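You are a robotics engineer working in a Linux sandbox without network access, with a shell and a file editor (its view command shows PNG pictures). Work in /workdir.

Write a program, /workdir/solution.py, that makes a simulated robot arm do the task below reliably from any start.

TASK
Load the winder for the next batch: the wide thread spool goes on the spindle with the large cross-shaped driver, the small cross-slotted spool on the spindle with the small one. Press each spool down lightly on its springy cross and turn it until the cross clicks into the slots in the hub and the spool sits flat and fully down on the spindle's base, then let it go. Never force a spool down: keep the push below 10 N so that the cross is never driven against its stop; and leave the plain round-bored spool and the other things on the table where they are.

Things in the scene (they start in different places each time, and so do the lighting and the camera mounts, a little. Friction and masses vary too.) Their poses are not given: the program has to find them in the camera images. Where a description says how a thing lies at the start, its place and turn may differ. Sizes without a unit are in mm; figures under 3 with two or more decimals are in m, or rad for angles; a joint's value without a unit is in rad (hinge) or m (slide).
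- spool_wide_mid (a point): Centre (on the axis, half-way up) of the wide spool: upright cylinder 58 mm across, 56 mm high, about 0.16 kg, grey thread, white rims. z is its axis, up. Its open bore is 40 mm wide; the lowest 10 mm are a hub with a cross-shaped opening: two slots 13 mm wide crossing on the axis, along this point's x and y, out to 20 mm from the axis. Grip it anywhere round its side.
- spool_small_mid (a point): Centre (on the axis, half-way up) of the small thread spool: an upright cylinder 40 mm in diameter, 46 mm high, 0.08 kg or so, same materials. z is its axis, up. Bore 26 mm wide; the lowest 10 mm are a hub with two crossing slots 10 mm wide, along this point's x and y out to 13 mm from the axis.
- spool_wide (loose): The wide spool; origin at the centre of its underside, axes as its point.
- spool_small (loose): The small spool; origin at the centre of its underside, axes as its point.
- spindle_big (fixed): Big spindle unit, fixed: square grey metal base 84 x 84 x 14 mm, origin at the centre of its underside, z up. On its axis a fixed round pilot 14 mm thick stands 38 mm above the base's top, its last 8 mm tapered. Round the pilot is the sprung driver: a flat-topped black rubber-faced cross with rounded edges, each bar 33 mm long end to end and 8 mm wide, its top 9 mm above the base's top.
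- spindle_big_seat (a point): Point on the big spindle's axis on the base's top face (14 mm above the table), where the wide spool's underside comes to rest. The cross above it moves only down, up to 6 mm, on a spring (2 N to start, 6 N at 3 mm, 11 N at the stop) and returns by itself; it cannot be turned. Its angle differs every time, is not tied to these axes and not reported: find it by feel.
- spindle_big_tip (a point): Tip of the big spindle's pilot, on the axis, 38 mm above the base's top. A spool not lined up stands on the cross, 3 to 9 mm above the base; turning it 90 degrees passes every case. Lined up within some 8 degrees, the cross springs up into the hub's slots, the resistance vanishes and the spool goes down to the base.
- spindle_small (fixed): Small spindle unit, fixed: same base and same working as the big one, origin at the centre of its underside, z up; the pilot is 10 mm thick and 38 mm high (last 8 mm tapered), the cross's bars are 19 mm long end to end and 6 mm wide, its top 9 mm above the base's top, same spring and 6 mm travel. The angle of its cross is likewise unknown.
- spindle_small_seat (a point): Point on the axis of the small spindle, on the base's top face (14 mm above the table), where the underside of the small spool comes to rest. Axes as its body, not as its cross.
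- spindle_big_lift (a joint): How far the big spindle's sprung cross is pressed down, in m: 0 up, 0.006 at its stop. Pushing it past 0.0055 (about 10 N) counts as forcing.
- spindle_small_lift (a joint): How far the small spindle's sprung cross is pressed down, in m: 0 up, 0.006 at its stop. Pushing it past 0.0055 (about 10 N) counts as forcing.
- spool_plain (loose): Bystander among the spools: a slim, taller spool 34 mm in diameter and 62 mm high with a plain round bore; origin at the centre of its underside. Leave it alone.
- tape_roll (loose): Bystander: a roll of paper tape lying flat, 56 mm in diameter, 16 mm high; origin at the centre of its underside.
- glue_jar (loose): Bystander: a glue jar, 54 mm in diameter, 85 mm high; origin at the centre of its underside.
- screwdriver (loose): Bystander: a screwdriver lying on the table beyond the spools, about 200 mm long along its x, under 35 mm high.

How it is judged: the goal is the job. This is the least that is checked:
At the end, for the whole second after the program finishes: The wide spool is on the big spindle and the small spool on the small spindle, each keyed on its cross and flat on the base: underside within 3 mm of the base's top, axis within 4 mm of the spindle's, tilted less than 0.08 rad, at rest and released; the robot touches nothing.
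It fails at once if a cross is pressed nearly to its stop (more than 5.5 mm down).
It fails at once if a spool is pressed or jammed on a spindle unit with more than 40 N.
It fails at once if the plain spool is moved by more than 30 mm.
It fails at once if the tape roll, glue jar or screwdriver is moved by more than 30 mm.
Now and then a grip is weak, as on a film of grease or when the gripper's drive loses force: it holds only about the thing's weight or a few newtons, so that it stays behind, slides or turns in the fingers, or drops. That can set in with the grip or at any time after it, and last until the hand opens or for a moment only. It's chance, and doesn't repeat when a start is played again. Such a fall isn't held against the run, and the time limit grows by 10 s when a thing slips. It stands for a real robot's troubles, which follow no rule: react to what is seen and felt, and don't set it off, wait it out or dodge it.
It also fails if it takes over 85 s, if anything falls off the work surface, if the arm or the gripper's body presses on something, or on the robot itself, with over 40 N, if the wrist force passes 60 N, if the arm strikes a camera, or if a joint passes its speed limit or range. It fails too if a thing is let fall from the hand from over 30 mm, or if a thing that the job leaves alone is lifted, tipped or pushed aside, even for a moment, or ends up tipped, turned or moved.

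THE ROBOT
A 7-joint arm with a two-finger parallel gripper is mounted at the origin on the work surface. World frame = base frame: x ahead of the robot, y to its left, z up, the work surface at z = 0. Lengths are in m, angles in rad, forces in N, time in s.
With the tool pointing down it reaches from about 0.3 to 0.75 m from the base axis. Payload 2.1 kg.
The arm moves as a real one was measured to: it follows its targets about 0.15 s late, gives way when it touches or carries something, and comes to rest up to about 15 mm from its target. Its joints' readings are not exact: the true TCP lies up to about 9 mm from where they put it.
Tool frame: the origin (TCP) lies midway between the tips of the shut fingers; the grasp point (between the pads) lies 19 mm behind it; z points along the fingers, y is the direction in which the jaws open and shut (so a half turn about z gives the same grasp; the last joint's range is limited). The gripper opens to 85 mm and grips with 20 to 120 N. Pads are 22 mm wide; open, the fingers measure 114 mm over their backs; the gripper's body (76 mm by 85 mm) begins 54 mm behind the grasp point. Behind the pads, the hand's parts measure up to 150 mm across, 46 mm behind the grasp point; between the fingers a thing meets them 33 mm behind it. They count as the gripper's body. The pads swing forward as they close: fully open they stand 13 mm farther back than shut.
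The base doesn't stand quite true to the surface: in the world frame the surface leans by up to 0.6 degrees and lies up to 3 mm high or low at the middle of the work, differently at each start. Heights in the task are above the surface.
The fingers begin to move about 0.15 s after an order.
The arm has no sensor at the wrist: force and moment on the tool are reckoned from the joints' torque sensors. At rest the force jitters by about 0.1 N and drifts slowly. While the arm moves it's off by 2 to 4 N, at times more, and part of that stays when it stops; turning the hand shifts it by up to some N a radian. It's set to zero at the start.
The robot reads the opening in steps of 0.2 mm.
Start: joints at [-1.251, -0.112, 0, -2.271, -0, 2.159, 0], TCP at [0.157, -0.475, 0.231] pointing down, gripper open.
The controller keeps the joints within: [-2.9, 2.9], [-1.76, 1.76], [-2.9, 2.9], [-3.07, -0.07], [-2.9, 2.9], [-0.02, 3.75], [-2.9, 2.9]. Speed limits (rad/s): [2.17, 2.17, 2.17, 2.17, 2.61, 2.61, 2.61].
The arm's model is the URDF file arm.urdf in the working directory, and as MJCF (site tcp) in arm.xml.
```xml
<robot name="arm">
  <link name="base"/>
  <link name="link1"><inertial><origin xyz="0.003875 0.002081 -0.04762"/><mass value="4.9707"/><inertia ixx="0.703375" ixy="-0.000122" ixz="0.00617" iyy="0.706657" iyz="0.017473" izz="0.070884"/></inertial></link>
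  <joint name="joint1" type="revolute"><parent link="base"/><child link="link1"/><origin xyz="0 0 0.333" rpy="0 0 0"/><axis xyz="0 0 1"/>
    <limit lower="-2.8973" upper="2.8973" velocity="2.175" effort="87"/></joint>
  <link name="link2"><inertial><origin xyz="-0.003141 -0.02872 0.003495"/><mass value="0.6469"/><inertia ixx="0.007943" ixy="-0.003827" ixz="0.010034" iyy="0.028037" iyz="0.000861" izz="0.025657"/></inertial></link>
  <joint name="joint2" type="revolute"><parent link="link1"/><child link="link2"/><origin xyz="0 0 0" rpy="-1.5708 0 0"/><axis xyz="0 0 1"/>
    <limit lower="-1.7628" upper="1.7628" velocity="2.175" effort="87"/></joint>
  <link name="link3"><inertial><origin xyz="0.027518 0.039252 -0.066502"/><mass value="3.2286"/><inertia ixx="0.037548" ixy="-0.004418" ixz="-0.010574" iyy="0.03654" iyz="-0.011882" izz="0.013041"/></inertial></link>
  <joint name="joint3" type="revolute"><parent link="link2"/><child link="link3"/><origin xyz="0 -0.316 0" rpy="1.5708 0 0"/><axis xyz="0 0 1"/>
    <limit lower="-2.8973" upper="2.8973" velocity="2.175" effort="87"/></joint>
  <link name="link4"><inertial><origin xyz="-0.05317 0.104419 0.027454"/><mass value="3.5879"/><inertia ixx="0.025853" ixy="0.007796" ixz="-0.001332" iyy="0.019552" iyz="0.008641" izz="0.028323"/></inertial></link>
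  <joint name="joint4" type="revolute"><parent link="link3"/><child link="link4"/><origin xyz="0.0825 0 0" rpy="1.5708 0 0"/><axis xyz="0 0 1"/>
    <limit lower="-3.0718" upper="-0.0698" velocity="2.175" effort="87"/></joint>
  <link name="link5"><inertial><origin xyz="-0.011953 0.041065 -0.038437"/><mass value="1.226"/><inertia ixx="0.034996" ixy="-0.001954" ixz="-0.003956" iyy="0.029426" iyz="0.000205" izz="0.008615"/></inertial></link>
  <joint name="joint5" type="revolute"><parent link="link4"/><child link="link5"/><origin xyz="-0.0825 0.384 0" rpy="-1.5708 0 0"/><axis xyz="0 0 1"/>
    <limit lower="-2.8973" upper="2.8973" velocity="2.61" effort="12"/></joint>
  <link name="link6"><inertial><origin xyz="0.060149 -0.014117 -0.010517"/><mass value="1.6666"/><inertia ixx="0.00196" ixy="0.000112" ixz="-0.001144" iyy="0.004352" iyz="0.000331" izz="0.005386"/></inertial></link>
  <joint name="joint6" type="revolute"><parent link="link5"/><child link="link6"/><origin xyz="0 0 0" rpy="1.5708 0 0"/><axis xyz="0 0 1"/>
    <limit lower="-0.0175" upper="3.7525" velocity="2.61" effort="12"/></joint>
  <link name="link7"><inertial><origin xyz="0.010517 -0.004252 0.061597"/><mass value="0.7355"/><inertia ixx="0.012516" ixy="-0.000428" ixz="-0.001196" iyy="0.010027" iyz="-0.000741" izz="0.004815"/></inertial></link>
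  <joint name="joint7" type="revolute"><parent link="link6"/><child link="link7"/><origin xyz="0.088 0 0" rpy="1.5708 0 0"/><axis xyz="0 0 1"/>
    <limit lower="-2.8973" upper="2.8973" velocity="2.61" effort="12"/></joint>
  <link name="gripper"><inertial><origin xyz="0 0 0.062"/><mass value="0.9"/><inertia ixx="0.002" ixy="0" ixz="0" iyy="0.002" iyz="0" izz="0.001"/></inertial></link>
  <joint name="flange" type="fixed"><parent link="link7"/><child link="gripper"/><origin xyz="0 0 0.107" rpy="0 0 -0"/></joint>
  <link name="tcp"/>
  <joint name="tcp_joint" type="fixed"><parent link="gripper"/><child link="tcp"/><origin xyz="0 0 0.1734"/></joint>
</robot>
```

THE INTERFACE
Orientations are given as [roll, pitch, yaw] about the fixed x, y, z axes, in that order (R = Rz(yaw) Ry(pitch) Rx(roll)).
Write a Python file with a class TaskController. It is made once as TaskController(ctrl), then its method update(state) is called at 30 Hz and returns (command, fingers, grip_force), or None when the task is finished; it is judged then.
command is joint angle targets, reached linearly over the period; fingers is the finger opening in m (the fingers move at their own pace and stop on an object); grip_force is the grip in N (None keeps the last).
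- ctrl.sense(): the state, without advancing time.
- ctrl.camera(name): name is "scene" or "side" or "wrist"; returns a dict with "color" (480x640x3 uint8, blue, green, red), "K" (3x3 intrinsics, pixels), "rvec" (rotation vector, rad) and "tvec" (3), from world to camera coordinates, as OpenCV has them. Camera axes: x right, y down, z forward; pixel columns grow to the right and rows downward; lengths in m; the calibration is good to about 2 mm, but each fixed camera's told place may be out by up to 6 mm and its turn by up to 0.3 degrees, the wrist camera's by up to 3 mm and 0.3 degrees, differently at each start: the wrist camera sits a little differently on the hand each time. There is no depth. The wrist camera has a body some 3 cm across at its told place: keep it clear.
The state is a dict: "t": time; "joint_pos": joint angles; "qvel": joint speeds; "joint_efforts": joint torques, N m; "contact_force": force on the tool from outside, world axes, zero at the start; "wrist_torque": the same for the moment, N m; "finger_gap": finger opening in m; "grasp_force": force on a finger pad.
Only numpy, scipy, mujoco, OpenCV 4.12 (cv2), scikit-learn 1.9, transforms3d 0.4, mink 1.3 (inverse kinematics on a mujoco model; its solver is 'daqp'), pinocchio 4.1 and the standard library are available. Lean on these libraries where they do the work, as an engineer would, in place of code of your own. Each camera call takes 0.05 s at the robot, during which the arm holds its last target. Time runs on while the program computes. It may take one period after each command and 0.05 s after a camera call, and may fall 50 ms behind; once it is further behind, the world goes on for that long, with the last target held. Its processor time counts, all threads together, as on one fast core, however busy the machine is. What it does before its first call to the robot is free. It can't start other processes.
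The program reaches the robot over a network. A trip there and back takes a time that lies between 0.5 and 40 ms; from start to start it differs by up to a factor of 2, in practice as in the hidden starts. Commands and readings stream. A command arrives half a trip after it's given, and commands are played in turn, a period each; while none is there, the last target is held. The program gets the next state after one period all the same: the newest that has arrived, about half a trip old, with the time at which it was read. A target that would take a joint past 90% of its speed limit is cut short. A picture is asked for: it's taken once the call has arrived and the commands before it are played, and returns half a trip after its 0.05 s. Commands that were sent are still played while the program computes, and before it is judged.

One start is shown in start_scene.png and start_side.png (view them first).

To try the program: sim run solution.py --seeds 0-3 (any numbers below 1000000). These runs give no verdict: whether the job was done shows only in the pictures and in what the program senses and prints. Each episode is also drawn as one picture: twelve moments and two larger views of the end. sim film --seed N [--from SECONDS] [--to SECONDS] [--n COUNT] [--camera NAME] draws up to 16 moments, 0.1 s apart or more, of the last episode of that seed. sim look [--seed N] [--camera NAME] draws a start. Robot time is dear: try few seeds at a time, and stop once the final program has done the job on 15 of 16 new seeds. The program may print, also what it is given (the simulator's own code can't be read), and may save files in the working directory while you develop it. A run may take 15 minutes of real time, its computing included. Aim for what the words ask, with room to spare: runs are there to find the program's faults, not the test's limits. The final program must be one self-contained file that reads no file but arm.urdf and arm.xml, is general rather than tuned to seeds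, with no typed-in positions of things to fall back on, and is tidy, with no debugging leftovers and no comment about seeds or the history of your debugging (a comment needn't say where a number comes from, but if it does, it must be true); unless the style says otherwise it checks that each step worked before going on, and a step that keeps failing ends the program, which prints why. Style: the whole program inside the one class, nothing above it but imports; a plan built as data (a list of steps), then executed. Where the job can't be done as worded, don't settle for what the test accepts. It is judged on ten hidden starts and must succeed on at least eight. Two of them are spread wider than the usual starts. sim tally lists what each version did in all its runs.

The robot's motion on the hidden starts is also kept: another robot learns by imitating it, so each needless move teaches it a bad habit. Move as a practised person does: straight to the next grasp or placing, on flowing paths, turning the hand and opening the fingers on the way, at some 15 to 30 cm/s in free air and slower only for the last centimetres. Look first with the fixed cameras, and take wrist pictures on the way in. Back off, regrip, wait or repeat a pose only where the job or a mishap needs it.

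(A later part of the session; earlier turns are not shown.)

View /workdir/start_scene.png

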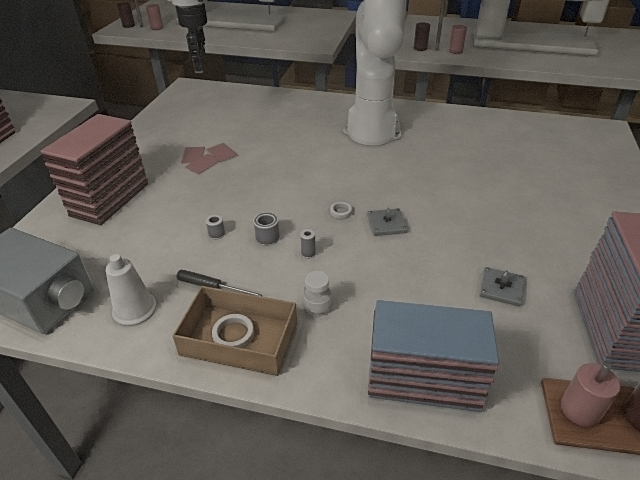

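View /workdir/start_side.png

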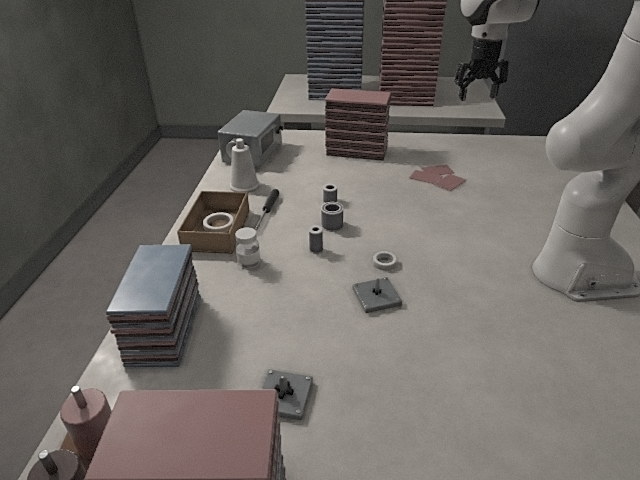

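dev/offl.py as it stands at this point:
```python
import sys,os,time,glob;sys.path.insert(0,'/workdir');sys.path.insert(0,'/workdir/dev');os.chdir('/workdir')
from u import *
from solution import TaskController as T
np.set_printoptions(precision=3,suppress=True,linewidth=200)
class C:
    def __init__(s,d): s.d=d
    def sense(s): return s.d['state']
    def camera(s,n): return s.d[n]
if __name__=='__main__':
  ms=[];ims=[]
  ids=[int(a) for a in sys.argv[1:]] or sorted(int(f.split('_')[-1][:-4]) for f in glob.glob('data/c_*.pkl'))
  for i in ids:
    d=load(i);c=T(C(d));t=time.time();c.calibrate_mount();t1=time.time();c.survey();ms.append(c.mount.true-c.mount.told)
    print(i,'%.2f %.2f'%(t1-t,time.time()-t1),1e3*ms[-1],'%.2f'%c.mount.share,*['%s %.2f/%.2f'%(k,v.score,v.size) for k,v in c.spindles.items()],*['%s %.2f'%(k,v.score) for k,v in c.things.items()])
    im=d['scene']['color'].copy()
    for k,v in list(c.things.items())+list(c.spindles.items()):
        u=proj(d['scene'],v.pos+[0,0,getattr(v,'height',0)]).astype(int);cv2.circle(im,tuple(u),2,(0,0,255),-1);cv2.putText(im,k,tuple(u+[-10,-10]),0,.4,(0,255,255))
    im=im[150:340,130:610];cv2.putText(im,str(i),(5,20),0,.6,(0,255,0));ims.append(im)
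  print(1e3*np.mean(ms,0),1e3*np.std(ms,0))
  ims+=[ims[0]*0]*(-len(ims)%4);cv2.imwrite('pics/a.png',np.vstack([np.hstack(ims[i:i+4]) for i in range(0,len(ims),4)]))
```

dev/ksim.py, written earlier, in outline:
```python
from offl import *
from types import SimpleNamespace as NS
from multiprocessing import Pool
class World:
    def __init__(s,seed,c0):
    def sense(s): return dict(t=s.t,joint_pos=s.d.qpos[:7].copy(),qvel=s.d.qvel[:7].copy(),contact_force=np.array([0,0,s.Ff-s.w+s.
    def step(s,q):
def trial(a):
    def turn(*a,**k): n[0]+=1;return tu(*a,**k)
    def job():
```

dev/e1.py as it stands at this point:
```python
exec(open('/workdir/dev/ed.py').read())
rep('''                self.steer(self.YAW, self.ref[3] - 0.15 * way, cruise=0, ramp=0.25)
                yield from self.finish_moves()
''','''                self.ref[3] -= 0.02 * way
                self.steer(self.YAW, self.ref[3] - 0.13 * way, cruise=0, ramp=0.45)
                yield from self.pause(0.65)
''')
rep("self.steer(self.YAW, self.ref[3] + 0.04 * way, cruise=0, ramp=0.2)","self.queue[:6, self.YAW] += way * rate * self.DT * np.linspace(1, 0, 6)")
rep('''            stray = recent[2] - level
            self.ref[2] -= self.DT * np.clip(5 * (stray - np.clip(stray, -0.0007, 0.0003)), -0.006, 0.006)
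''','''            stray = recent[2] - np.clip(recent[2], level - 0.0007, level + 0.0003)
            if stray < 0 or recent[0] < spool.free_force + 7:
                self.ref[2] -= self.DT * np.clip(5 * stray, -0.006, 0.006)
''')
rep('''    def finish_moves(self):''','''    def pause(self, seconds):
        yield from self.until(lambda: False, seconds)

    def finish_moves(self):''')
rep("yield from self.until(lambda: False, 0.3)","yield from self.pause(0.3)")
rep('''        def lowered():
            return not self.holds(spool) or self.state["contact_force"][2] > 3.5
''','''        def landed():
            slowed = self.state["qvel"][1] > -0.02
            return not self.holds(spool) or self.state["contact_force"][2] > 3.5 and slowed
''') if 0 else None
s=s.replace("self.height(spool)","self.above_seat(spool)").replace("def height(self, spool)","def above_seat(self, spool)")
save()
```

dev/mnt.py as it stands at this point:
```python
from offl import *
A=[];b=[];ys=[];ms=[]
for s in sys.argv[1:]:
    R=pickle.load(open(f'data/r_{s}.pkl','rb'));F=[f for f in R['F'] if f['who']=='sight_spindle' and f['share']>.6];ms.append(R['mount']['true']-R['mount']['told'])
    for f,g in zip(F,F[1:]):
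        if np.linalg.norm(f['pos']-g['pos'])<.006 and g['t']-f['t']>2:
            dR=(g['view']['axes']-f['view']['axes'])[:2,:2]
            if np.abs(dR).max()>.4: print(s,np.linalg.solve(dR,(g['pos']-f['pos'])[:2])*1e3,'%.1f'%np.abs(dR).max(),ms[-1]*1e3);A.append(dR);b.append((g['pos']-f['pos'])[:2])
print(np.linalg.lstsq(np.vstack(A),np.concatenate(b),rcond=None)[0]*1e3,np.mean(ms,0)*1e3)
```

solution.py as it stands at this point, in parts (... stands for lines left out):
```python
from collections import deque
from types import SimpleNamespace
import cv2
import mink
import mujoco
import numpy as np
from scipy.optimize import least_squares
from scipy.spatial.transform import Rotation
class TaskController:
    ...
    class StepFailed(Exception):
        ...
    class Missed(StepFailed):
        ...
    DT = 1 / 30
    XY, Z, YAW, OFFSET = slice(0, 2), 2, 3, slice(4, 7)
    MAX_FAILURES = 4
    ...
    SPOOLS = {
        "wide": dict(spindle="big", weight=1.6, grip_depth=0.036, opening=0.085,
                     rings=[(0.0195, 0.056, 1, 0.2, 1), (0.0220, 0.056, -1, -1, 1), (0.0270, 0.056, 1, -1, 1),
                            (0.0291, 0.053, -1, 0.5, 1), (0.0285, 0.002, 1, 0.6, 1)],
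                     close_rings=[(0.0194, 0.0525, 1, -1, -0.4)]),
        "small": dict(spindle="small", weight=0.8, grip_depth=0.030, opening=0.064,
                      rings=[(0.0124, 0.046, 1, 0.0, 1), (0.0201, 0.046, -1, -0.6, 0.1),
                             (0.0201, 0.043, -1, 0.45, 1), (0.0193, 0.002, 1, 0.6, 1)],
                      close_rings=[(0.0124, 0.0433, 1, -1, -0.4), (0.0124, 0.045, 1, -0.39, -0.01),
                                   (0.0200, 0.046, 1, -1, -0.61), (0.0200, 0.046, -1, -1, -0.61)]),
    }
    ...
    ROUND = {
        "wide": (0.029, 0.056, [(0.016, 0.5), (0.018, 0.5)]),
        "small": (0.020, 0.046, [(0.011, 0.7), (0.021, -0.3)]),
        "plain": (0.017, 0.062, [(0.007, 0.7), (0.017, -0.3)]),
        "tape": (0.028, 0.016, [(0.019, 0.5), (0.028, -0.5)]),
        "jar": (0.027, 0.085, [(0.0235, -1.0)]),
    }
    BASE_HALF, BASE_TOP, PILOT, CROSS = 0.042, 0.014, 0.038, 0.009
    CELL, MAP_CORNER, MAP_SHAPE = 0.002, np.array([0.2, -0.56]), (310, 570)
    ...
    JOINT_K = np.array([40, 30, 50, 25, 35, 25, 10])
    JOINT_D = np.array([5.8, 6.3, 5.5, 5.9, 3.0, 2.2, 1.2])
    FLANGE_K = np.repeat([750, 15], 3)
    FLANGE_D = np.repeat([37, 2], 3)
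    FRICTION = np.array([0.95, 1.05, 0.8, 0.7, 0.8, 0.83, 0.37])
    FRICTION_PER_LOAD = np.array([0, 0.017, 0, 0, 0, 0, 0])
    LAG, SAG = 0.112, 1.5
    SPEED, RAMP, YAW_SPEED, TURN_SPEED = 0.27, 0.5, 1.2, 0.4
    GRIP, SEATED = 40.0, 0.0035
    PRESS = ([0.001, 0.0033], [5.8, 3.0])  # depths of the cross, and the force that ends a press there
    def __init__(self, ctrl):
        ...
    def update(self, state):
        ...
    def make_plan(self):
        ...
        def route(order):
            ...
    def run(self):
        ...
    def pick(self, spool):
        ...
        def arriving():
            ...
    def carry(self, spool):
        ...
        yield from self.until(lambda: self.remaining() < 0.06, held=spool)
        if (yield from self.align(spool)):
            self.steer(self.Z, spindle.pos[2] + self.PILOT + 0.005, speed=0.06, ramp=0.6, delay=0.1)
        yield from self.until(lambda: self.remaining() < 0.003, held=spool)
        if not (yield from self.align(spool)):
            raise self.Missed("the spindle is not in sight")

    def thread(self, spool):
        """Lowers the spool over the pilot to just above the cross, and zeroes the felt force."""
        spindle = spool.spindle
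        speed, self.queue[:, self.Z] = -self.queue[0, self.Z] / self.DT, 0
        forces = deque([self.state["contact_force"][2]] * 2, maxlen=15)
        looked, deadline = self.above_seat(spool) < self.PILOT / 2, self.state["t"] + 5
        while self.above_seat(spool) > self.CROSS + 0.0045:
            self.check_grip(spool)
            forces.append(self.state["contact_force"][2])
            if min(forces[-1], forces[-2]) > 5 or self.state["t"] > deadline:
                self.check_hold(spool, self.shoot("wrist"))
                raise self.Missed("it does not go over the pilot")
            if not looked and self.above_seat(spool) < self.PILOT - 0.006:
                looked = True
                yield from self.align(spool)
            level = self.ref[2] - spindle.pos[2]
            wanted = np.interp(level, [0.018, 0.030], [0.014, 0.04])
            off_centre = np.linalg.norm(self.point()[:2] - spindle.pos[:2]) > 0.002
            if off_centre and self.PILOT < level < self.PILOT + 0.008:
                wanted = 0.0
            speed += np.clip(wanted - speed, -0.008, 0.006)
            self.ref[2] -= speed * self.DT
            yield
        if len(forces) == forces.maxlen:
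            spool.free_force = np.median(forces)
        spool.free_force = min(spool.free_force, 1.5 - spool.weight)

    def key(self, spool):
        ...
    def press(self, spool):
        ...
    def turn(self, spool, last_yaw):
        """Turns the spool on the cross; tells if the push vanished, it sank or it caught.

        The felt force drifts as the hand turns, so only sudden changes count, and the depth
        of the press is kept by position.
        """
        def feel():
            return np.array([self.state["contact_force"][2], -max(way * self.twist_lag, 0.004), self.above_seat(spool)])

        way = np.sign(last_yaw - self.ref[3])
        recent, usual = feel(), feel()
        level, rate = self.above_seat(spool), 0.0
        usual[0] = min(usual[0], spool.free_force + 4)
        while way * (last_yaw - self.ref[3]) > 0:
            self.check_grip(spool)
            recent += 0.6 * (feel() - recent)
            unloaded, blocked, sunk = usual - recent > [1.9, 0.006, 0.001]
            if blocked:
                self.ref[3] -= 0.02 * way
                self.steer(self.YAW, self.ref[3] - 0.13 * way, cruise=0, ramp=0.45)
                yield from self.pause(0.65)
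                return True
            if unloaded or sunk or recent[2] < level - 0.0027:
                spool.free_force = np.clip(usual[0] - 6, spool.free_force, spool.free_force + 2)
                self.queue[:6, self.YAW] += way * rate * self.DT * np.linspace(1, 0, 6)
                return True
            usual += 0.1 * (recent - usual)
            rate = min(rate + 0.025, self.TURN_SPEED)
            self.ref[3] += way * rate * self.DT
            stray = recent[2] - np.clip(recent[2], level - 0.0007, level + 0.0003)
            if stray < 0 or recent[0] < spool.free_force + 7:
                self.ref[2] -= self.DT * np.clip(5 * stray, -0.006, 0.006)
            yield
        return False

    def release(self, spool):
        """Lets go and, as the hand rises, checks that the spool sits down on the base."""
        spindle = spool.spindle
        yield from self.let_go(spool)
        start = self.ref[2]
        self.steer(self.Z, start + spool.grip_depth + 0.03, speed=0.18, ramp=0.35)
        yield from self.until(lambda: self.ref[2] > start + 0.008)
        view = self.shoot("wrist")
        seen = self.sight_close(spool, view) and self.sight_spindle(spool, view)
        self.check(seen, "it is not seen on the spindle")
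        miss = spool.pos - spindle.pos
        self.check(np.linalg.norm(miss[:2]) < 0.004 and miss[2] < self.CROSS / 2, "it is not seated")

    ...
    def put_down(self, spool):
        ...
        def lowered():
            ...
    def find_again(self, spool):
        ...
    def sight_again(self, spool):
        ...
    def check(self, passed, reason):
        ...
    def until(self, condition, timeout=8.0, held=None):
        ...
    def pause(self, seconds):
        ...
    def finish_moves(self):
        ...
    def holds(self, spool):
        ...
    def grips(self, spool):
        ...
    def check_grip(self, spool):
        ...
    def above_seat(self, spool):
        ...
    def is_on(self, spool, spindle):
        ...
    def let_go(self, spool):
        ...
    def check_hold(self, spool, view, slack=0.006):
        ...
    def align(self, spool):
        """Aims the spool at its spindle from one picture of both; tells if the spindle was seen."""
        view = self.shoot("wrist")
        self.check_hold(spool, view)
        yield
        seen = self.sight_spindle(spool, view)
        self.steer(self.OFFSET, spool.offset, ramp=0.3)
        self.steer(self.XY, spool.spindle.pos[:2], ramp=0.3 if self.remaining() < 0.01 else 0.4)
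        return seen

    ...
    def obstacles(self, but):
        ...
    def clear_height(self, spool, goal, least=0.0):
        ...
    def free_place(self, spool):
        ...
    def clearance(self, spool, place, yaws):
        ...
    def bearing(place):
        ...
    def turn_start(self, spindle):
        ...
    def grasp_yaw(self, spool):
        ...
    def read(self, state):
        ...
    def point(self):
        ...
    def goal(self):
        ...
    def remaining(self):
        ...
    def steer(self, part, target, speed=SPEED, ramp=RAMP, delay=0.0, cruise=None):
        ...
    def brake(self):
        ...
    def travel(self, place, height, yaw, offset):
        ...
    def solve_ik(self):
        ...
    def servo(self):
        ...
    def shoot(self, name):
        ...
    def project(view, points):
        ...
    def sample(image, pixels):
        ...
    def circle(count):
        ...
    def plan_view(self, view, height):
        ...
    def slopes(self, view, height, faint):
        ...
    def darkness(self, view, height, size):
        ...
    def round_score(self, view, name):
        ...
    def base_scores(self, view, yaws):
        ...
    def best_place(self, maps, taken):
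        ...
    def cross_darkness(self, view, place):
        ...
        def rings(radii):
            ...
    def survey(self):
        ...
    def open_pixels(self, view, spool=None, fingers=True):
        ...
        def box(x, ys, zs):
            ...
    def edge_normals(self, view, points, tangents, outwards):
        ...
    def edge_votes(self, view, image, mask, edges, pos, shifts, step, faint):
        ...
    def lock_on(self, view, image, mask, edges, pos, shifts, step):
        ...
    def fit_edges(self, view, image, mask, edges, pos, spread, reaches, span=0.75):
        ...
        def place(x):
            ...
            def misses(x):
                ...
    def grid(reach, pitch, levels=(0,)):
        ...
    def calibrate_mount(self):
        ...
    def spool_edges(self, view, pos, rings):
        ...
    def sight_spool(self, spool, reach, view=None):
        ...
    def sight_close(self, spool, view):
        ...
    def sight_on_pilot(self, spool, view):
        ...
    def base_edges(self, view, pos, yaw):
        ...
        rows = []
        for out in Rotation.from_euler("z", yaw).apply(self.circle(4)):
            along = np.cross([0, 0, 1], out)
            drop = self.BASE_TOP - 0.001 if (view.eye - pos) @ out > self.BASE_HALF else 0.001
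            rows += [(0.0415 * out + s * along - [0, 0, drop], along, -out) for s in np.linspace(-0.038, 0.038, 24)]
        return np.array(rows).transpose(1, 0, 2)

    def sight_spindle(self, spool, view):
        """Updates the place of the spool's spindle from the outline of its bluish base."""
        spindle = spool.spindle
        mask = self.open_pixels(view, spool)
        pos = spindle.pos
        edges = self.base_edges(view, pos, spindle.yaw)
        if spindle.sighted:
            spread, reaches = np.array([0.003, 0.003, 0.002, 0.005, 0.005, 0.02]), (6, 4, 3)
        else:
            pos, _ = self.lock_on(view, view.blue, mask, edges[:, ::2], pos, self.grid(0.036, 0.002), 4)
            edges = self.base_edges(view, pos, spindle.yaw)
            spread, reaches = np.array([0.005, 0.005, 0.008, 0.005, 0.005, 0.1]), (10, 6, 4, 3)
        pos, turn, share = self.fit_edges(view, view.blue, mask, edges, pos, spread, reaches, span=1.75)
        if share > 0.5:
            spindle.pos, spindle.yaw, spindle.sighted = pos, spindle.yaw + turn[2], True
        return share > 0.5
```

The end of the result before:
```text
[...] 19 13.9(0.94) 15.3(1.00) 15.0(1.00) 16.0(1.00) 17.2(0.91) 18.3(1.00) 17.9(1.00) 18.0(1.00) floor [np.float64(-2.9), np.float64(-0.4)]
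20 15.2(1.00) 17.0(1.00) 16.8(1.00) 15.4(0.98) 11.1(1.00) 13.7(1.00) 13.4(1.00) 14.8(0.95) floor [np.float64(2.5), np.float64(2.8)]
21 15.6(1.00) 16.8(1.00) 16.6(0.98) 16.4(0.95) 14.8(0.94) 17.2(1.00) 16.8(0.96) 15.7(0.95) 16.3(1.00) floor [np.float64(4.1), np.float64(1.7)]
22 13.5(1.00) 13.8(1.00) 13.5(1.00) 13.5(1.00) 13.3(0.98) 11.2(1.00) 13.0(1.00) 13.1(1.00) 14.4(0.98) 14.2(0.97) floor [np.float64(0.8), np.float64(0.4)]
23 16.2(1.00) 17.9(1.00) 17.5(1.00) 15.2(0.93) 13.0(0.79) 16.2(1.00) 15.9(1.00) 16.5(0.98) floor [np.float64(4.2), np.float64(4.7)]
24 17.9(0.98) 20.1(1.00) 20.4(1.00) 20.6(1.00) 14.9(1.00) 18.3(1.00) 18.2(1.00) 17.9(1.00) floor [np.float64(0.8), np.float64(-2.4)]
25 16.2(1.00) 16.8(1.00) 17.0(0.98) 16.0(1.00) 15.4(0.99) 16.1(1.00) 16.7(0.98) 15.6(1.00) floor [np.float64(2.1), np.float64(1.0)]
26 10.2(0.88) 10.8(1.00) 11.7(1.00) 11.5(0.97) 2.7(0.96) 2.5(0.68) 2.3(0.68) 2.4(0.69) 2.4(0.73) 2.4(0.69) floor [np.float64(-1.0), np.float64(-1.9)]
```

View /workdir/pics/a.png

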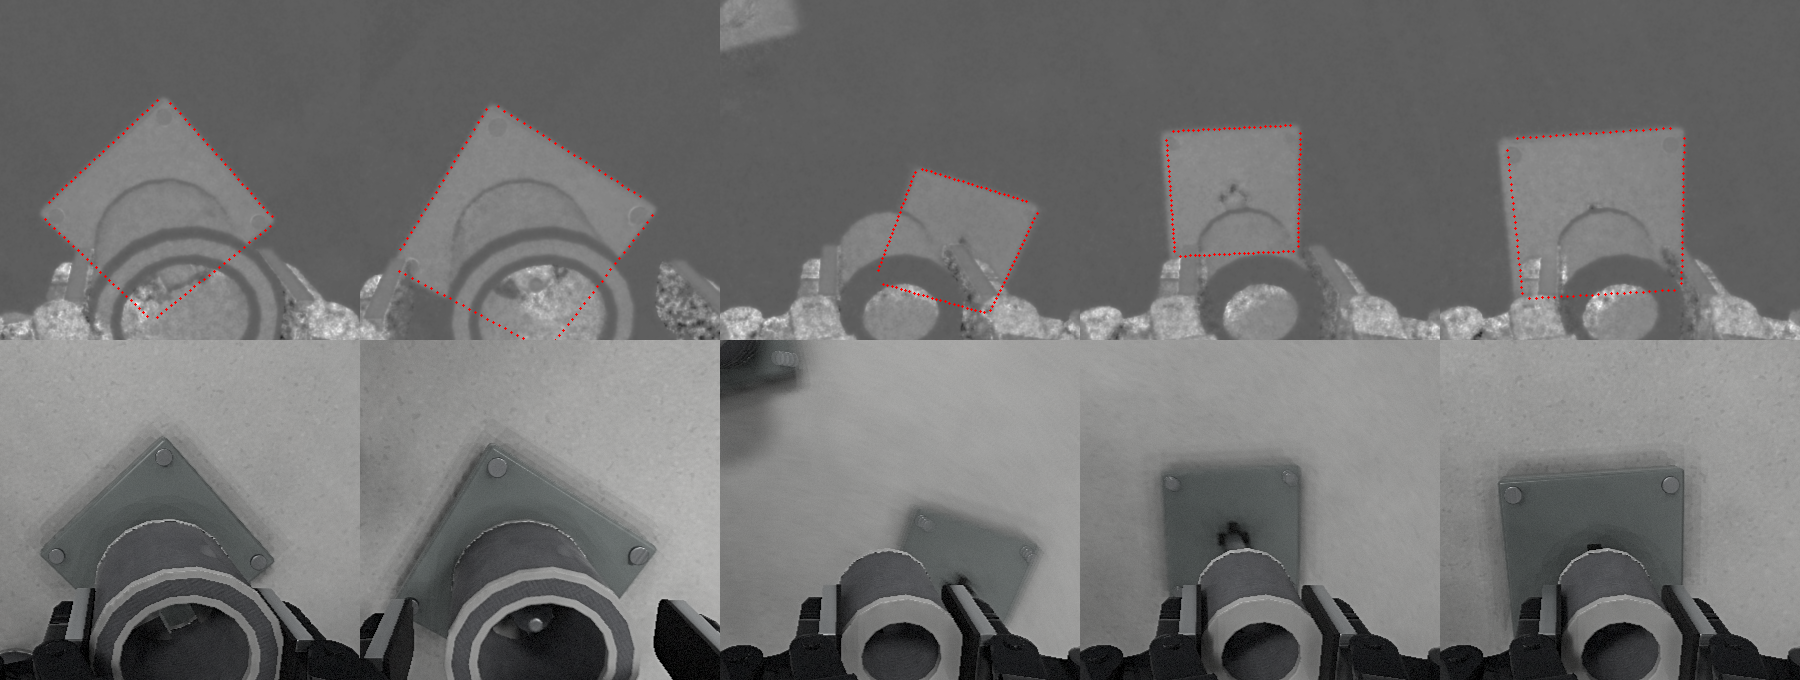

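```bash
cd /workdir; cat > dev/e1.py <<'EOF'
exec(open('/workdir/dev/ed.py').read())
i=s.index('    def sight_spindle(')
s=s[:i]+'''    def sight_spindle(self, spool, view):
        """Updates the place of the spool's spindle from the outline of its bluish base.

        The first glimpse, on the way in, is blurred and partial: it is not trusted for the height.
        """
        spindle = spool.spindle
        if spindle.sighted:
            shifts, needed = self.grid(0.008, 0.002, np.linspace(-0.012, 0.012, 9)), 0.8
            spread = np.array([0.003, 0.003, 0.003, 0.005, 0.005, 0.03])
        else:
            shifts, needed = self.grid(0.036, 0.002), 0.5
            spread = np.array([0.005, 0.005, 0.0003, 0.005, 0.005, 0.1])
        mask = self.open_pixels(view, spool)
        edges = self.base_edges(view, spindle.pos, spindle.yaw)
        pos, _ = self.lock_on(view, view.blue, mask, edges[:, ::2], spindle.pos, shifts, 4)
        edges = self.base_edges(view, pos, spindle.yaw)
        pos, turn, share = self.fit_edges(view, view.blue, mask, edges, pos, spread, (10, 6, 4, 3), span=1.75)
        if share > needed:
            spindle.pos, spindle.yaw, spindle.sighted = pos, spindle.yaw + turn[2], True
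        return share > needed
'''
between('    def thread(','            if not looked and','''    def thread(self, spool):
        """Lowers the spool over the pilot to just above the cross, and zeroes the felt force."""
        spindle = spool.spindle
        speed, self.queue[:, self.Z] = -self.queue[0, self.Z] / self.DT, 0
        forces = deque([spool.free_force] * 2, maxlen=15)
        looked, deadline = self.above_seat(spool) < self.PILOT / 2, self.state["t"] + 5
        while self.above_seat(spool) > self.CROSS + 0.0045:
            self.check_grip(spool)
            forces.append(self.state["contact_force"][2])
            push = min(forces[-1], forces[-2]) + spool.weight
            if push > 4 and self.above_seat(spool) < self.PILOT - 0.012:
                self.ref[2] = self.point()[2]
                break
            if push > 6 or self.state["t"] > deadline:
                self.check_hold(spool, self.shoot("wrist"))
                raise self.Missed("it does not go over the pilot")
''')
rep('''        level, rate = self.above_seat(spool), 0.0
''','''        level, rate, trim = self.above_seat(spool), 0.0, self.trim.copy()
''')
rep('''                self.queue[:6, self.YAW] +=''','''                self.trim = (self.trim + trim) / 2
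                self.queue[:6, self.YAW] +=''') 
save()
EOF
python dev/e1.py; cd dev; cat > sp.py <<'EOF'
from offl import *
from types import SimpleNamespace as NS
for s in map(int,sys.argv[1:]):
    R=pickle.load(open(f'data/r_{s}.pkl','rb'));c=T(C(load(s)));c.calibrate_mount();c.survey();L=R['L'];row=[]
    for i,f in enumerate(R['F']):
        if f['who']!='sight_spindle': continue
        l=[l for l in L if l['t']<f['t']-.01][-1];sp=c.things[l['loc']['name']];sp.pos=R['F'][i-1]['pos']
        c.ctrl=C({'wrist':R['shots'][f['k']][1],'state':R['shots'][f['k']][2]});v=c.shoot('wrist');fe=T.fit_edges;got=[];first=not sp.spindle.sighted
        c.fit_edges=lambda *a,**k:(got.append(fe(c,*a,**k)),got[-1])[1];t=time.time();ok=c.sight_spindle(sp,v);t=time.time()-t;del c.fit_edges
        d=(got[0][0]-f['pos'])*1e3;row.append('%s%.1f/%.1f(%.2f)'%('| ' if first else '',np.hypot(*d[:2]),d[2],got[0][2]))
    print(s,*row,'%.3f'%t)
EOF
python sp.py $(seq 7 26); OMP_NUM_THREADS=1 python -c "from ksim import *; batch({},400)"
```

```text
7 | 1.5/-3.2(0.77) 0.0/0.0(1.00) 0.0/0.1(1.00) 0.0/0.0(1.00) | 3.2/-5.3(0.88) 0.0/0.3(1.00) 0.0/0.1(1.00) 0.0/0.0(0.98) 0.0/0.1(0.98) 0.010
8 | 0.4/0.9(1.00) 0.0/0.2(1.00) 0.0/-0.2(1.00) 0.0/-0.1(1.00) | 0.1/0.4(1.00) 0.0/0.1(1.00) 0.0/0.0(1.00) 0.0/0.0(1.00) 0.011
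9 | 0.1/-0.3(1.00) 0.0/-0.1(1.00) 0.0/-0.3(1.00) 0.0/-0.1(1.00) | 1.9/4.1(0.95) 0.2/0.7(1.00) 0.0/-0.0(1.00) 0.0/-0.0(1.00) 0.0/0.0(1.00) 0.010
10 | 0.3/-0.7(1.00) 0.1/0.4(1.00) 0.0/0.0(1.00) 0.0/0.1(0.97) | 0.2/-0.5(0.88) 0.1/0.9(0.98) 0.0/0.2(0.97) 0.0/0.0(0.98) 0.010
11 | 0.7/1.7(0.99) 0.1/0.3(1.00) 0.0/0.1(1.00) 0.0/0.0(1.00) | 1.0/3.6(0.96) 0.0/0.1(1.00) 0.0/-0.1(1.00) 0.0/0.1(1.00) 0.010
12 | 0.6/-1.7(1.00) 0.1/0.2(0.98) 0.1/-0.4(0.93) 0.0/0.0(0.98) | 0.2/-0.6(1.00) 0.1/0.4(1.00) 0.0/-0.2(0.98) 0.1/0.2(0.93) 0.011
13 | 0.5/-0.9(1.00) 0.1/0.5(1.00) 0.0/0.1(1.00) 0.0/-0.1(1.00) | 0.3/-2.3(1.00) 0.0/0.1(1.00) 0.0/-0.2(1.00) 0.0/-0.0(0.91) 0.011
14 | 1.9/3.6(0.87) 0.1/0.5(1.00) 0.1/0.1(0.95) 0.0/-0.0(0.95) | 0.2/0.4(1.00) 0.0/0.1(0.97) 0.0/0.1(0.95) 0.0/-0.1(0.91) 0.011
15 | 0.3/0.6(0.86) 0.1/0.3(1.00) 0.0/0.0(1.00) 0.0/0.1(1.00) | 1.4/2.7(0.86) 0.1/0.7(1.00) 0.0/-0.1(1.00) 0.0/0.1(0.93) 0.011
16 | 1.3/-2.7(0.96) 0.0/-0.0(1.00) 0.0/-0.0(1.00) 0.0/-0.1(0.98) 0.0/-0.0(1.00) 0.0/-0.0(0.97) | 0.3/-0.7(1.00) 0.0/0.2(1.00) 0.0/-0.1(1.00) 0.0/-0.1(1.00) 0.0/-0.0(1.00) 0.0/-0.1(1.00) 0.010
17 | 1.7/-3.6(0.83) 0.0/0.3(1.00) 0.0/0.1(1.00) 0.0/0.0(1.00) | 0.2/0.3(1.00) 0.1/0.5(1.00) 0.0/0.0(1.00) 0.0/-0.0(1.00) 0.0/-0.0(1.00) 0.011
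18 | 0.7/-1.7(1.00) 0.0/0.1(1.00) 0.0/-0.0(1.00) 0.0/0.1(1.00) 0.0/-0.0(1.00) | 0.1/0.4(0.87) 0.0/0.4(1.00) 0.0/-0.2(1.00) 0.0/0.0(1.00) 0.010
19 | 0.1/0.1(0.92) 0.0/0.1(1.00) 0.0/-0.0(1.00) 0.0/0.0(1.00) | 1.2/-3.1(0.84) 0.0/0.0(1.00) 0.0/-0.0(1.00) 0.0/-0.0(1.00) 0.011
20 | 0.3/-0.9(1.00) 0.1/0.3(1.00) 0.0/0.0(1.00) 0.2/-0.0(0.98) | 0.9/2.3(1.00) 0.1/0.4(1.00) 0.0/-0.0(1.00) 0.0/0.1(0.95) 0.011
21 | 0.4/-1.3(1.00) 0.0/0.0(1.00) 0.1/-0.2(0.98) 0.0/0.1(0.93) | 0.3/-0.6(0.95) 0.1/0.2(1.00) 0.1/0.0(1.00) 0.0/-0.2(0.98) 0.0/0.0(0.98) 0.010
22 | 0.1/0.3(1.00) 0.0/0.1(1.00) 0.0/0.0(1.00) 0.0/-0.1(1.00) 0.0/0.0(0.98) | 1.0/2.4(1.00) 0.1/0.7(1.00) 0.0/0.1(1.00) 0.0/0.1(1.00) 0.0/-0.1(0.97) 0.011
23 | 0.7/-1.8(1.00) 0.0/0.1(1.00) 0.0/0.1(1.00) 0.0/-0.2(0.93) | 0.3/1.0(0.98) 0.0/0.3(1.00) 0.0/0.1(1.00) 0.0/-0.0(0.98) 0.011
24 | 2.1/-3.8(0.93) 0.1/0.5(1.00) 0.0/-0.0(1.00) 0.0/-0.0(1.00) | 0.4/-0.8(1.00) 0.1/0.3(1.00) 0.0/0.0(1.00) 0.0/0.1(1.00) 0.010
25 | 0.3/-1.6(1.00) 0.0/0.1(1.00) 0.0/0.1(0.98) 0.0/-0.0(1.00) | 0.4/-1.1(0.99) 0.0/-0.1(1.00) 0.0/-0.0(0.98) 0.0/0.0(1.00) 0.010
26 | 1.4/3.4(0.86) 0.1/0.3(1.00) 0.0/0.2(1.00) 0.1/0.2(0.98) | 7.1/11.2(0.84) 2.8/10.1(1.00) 3.2/9.4(1.00) 3.9/9.6(0.98) 3.7/9.7(0.98) 3.7/9.5(0.98) 0.011
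{} ok 390/400 over88: 9 lift 2.5 max 5.7 lift>4.5: 4 N>40: 25 max 255 lat 1.8 p90 2.7 stops 1.15 t 3.8 end 2.4
```

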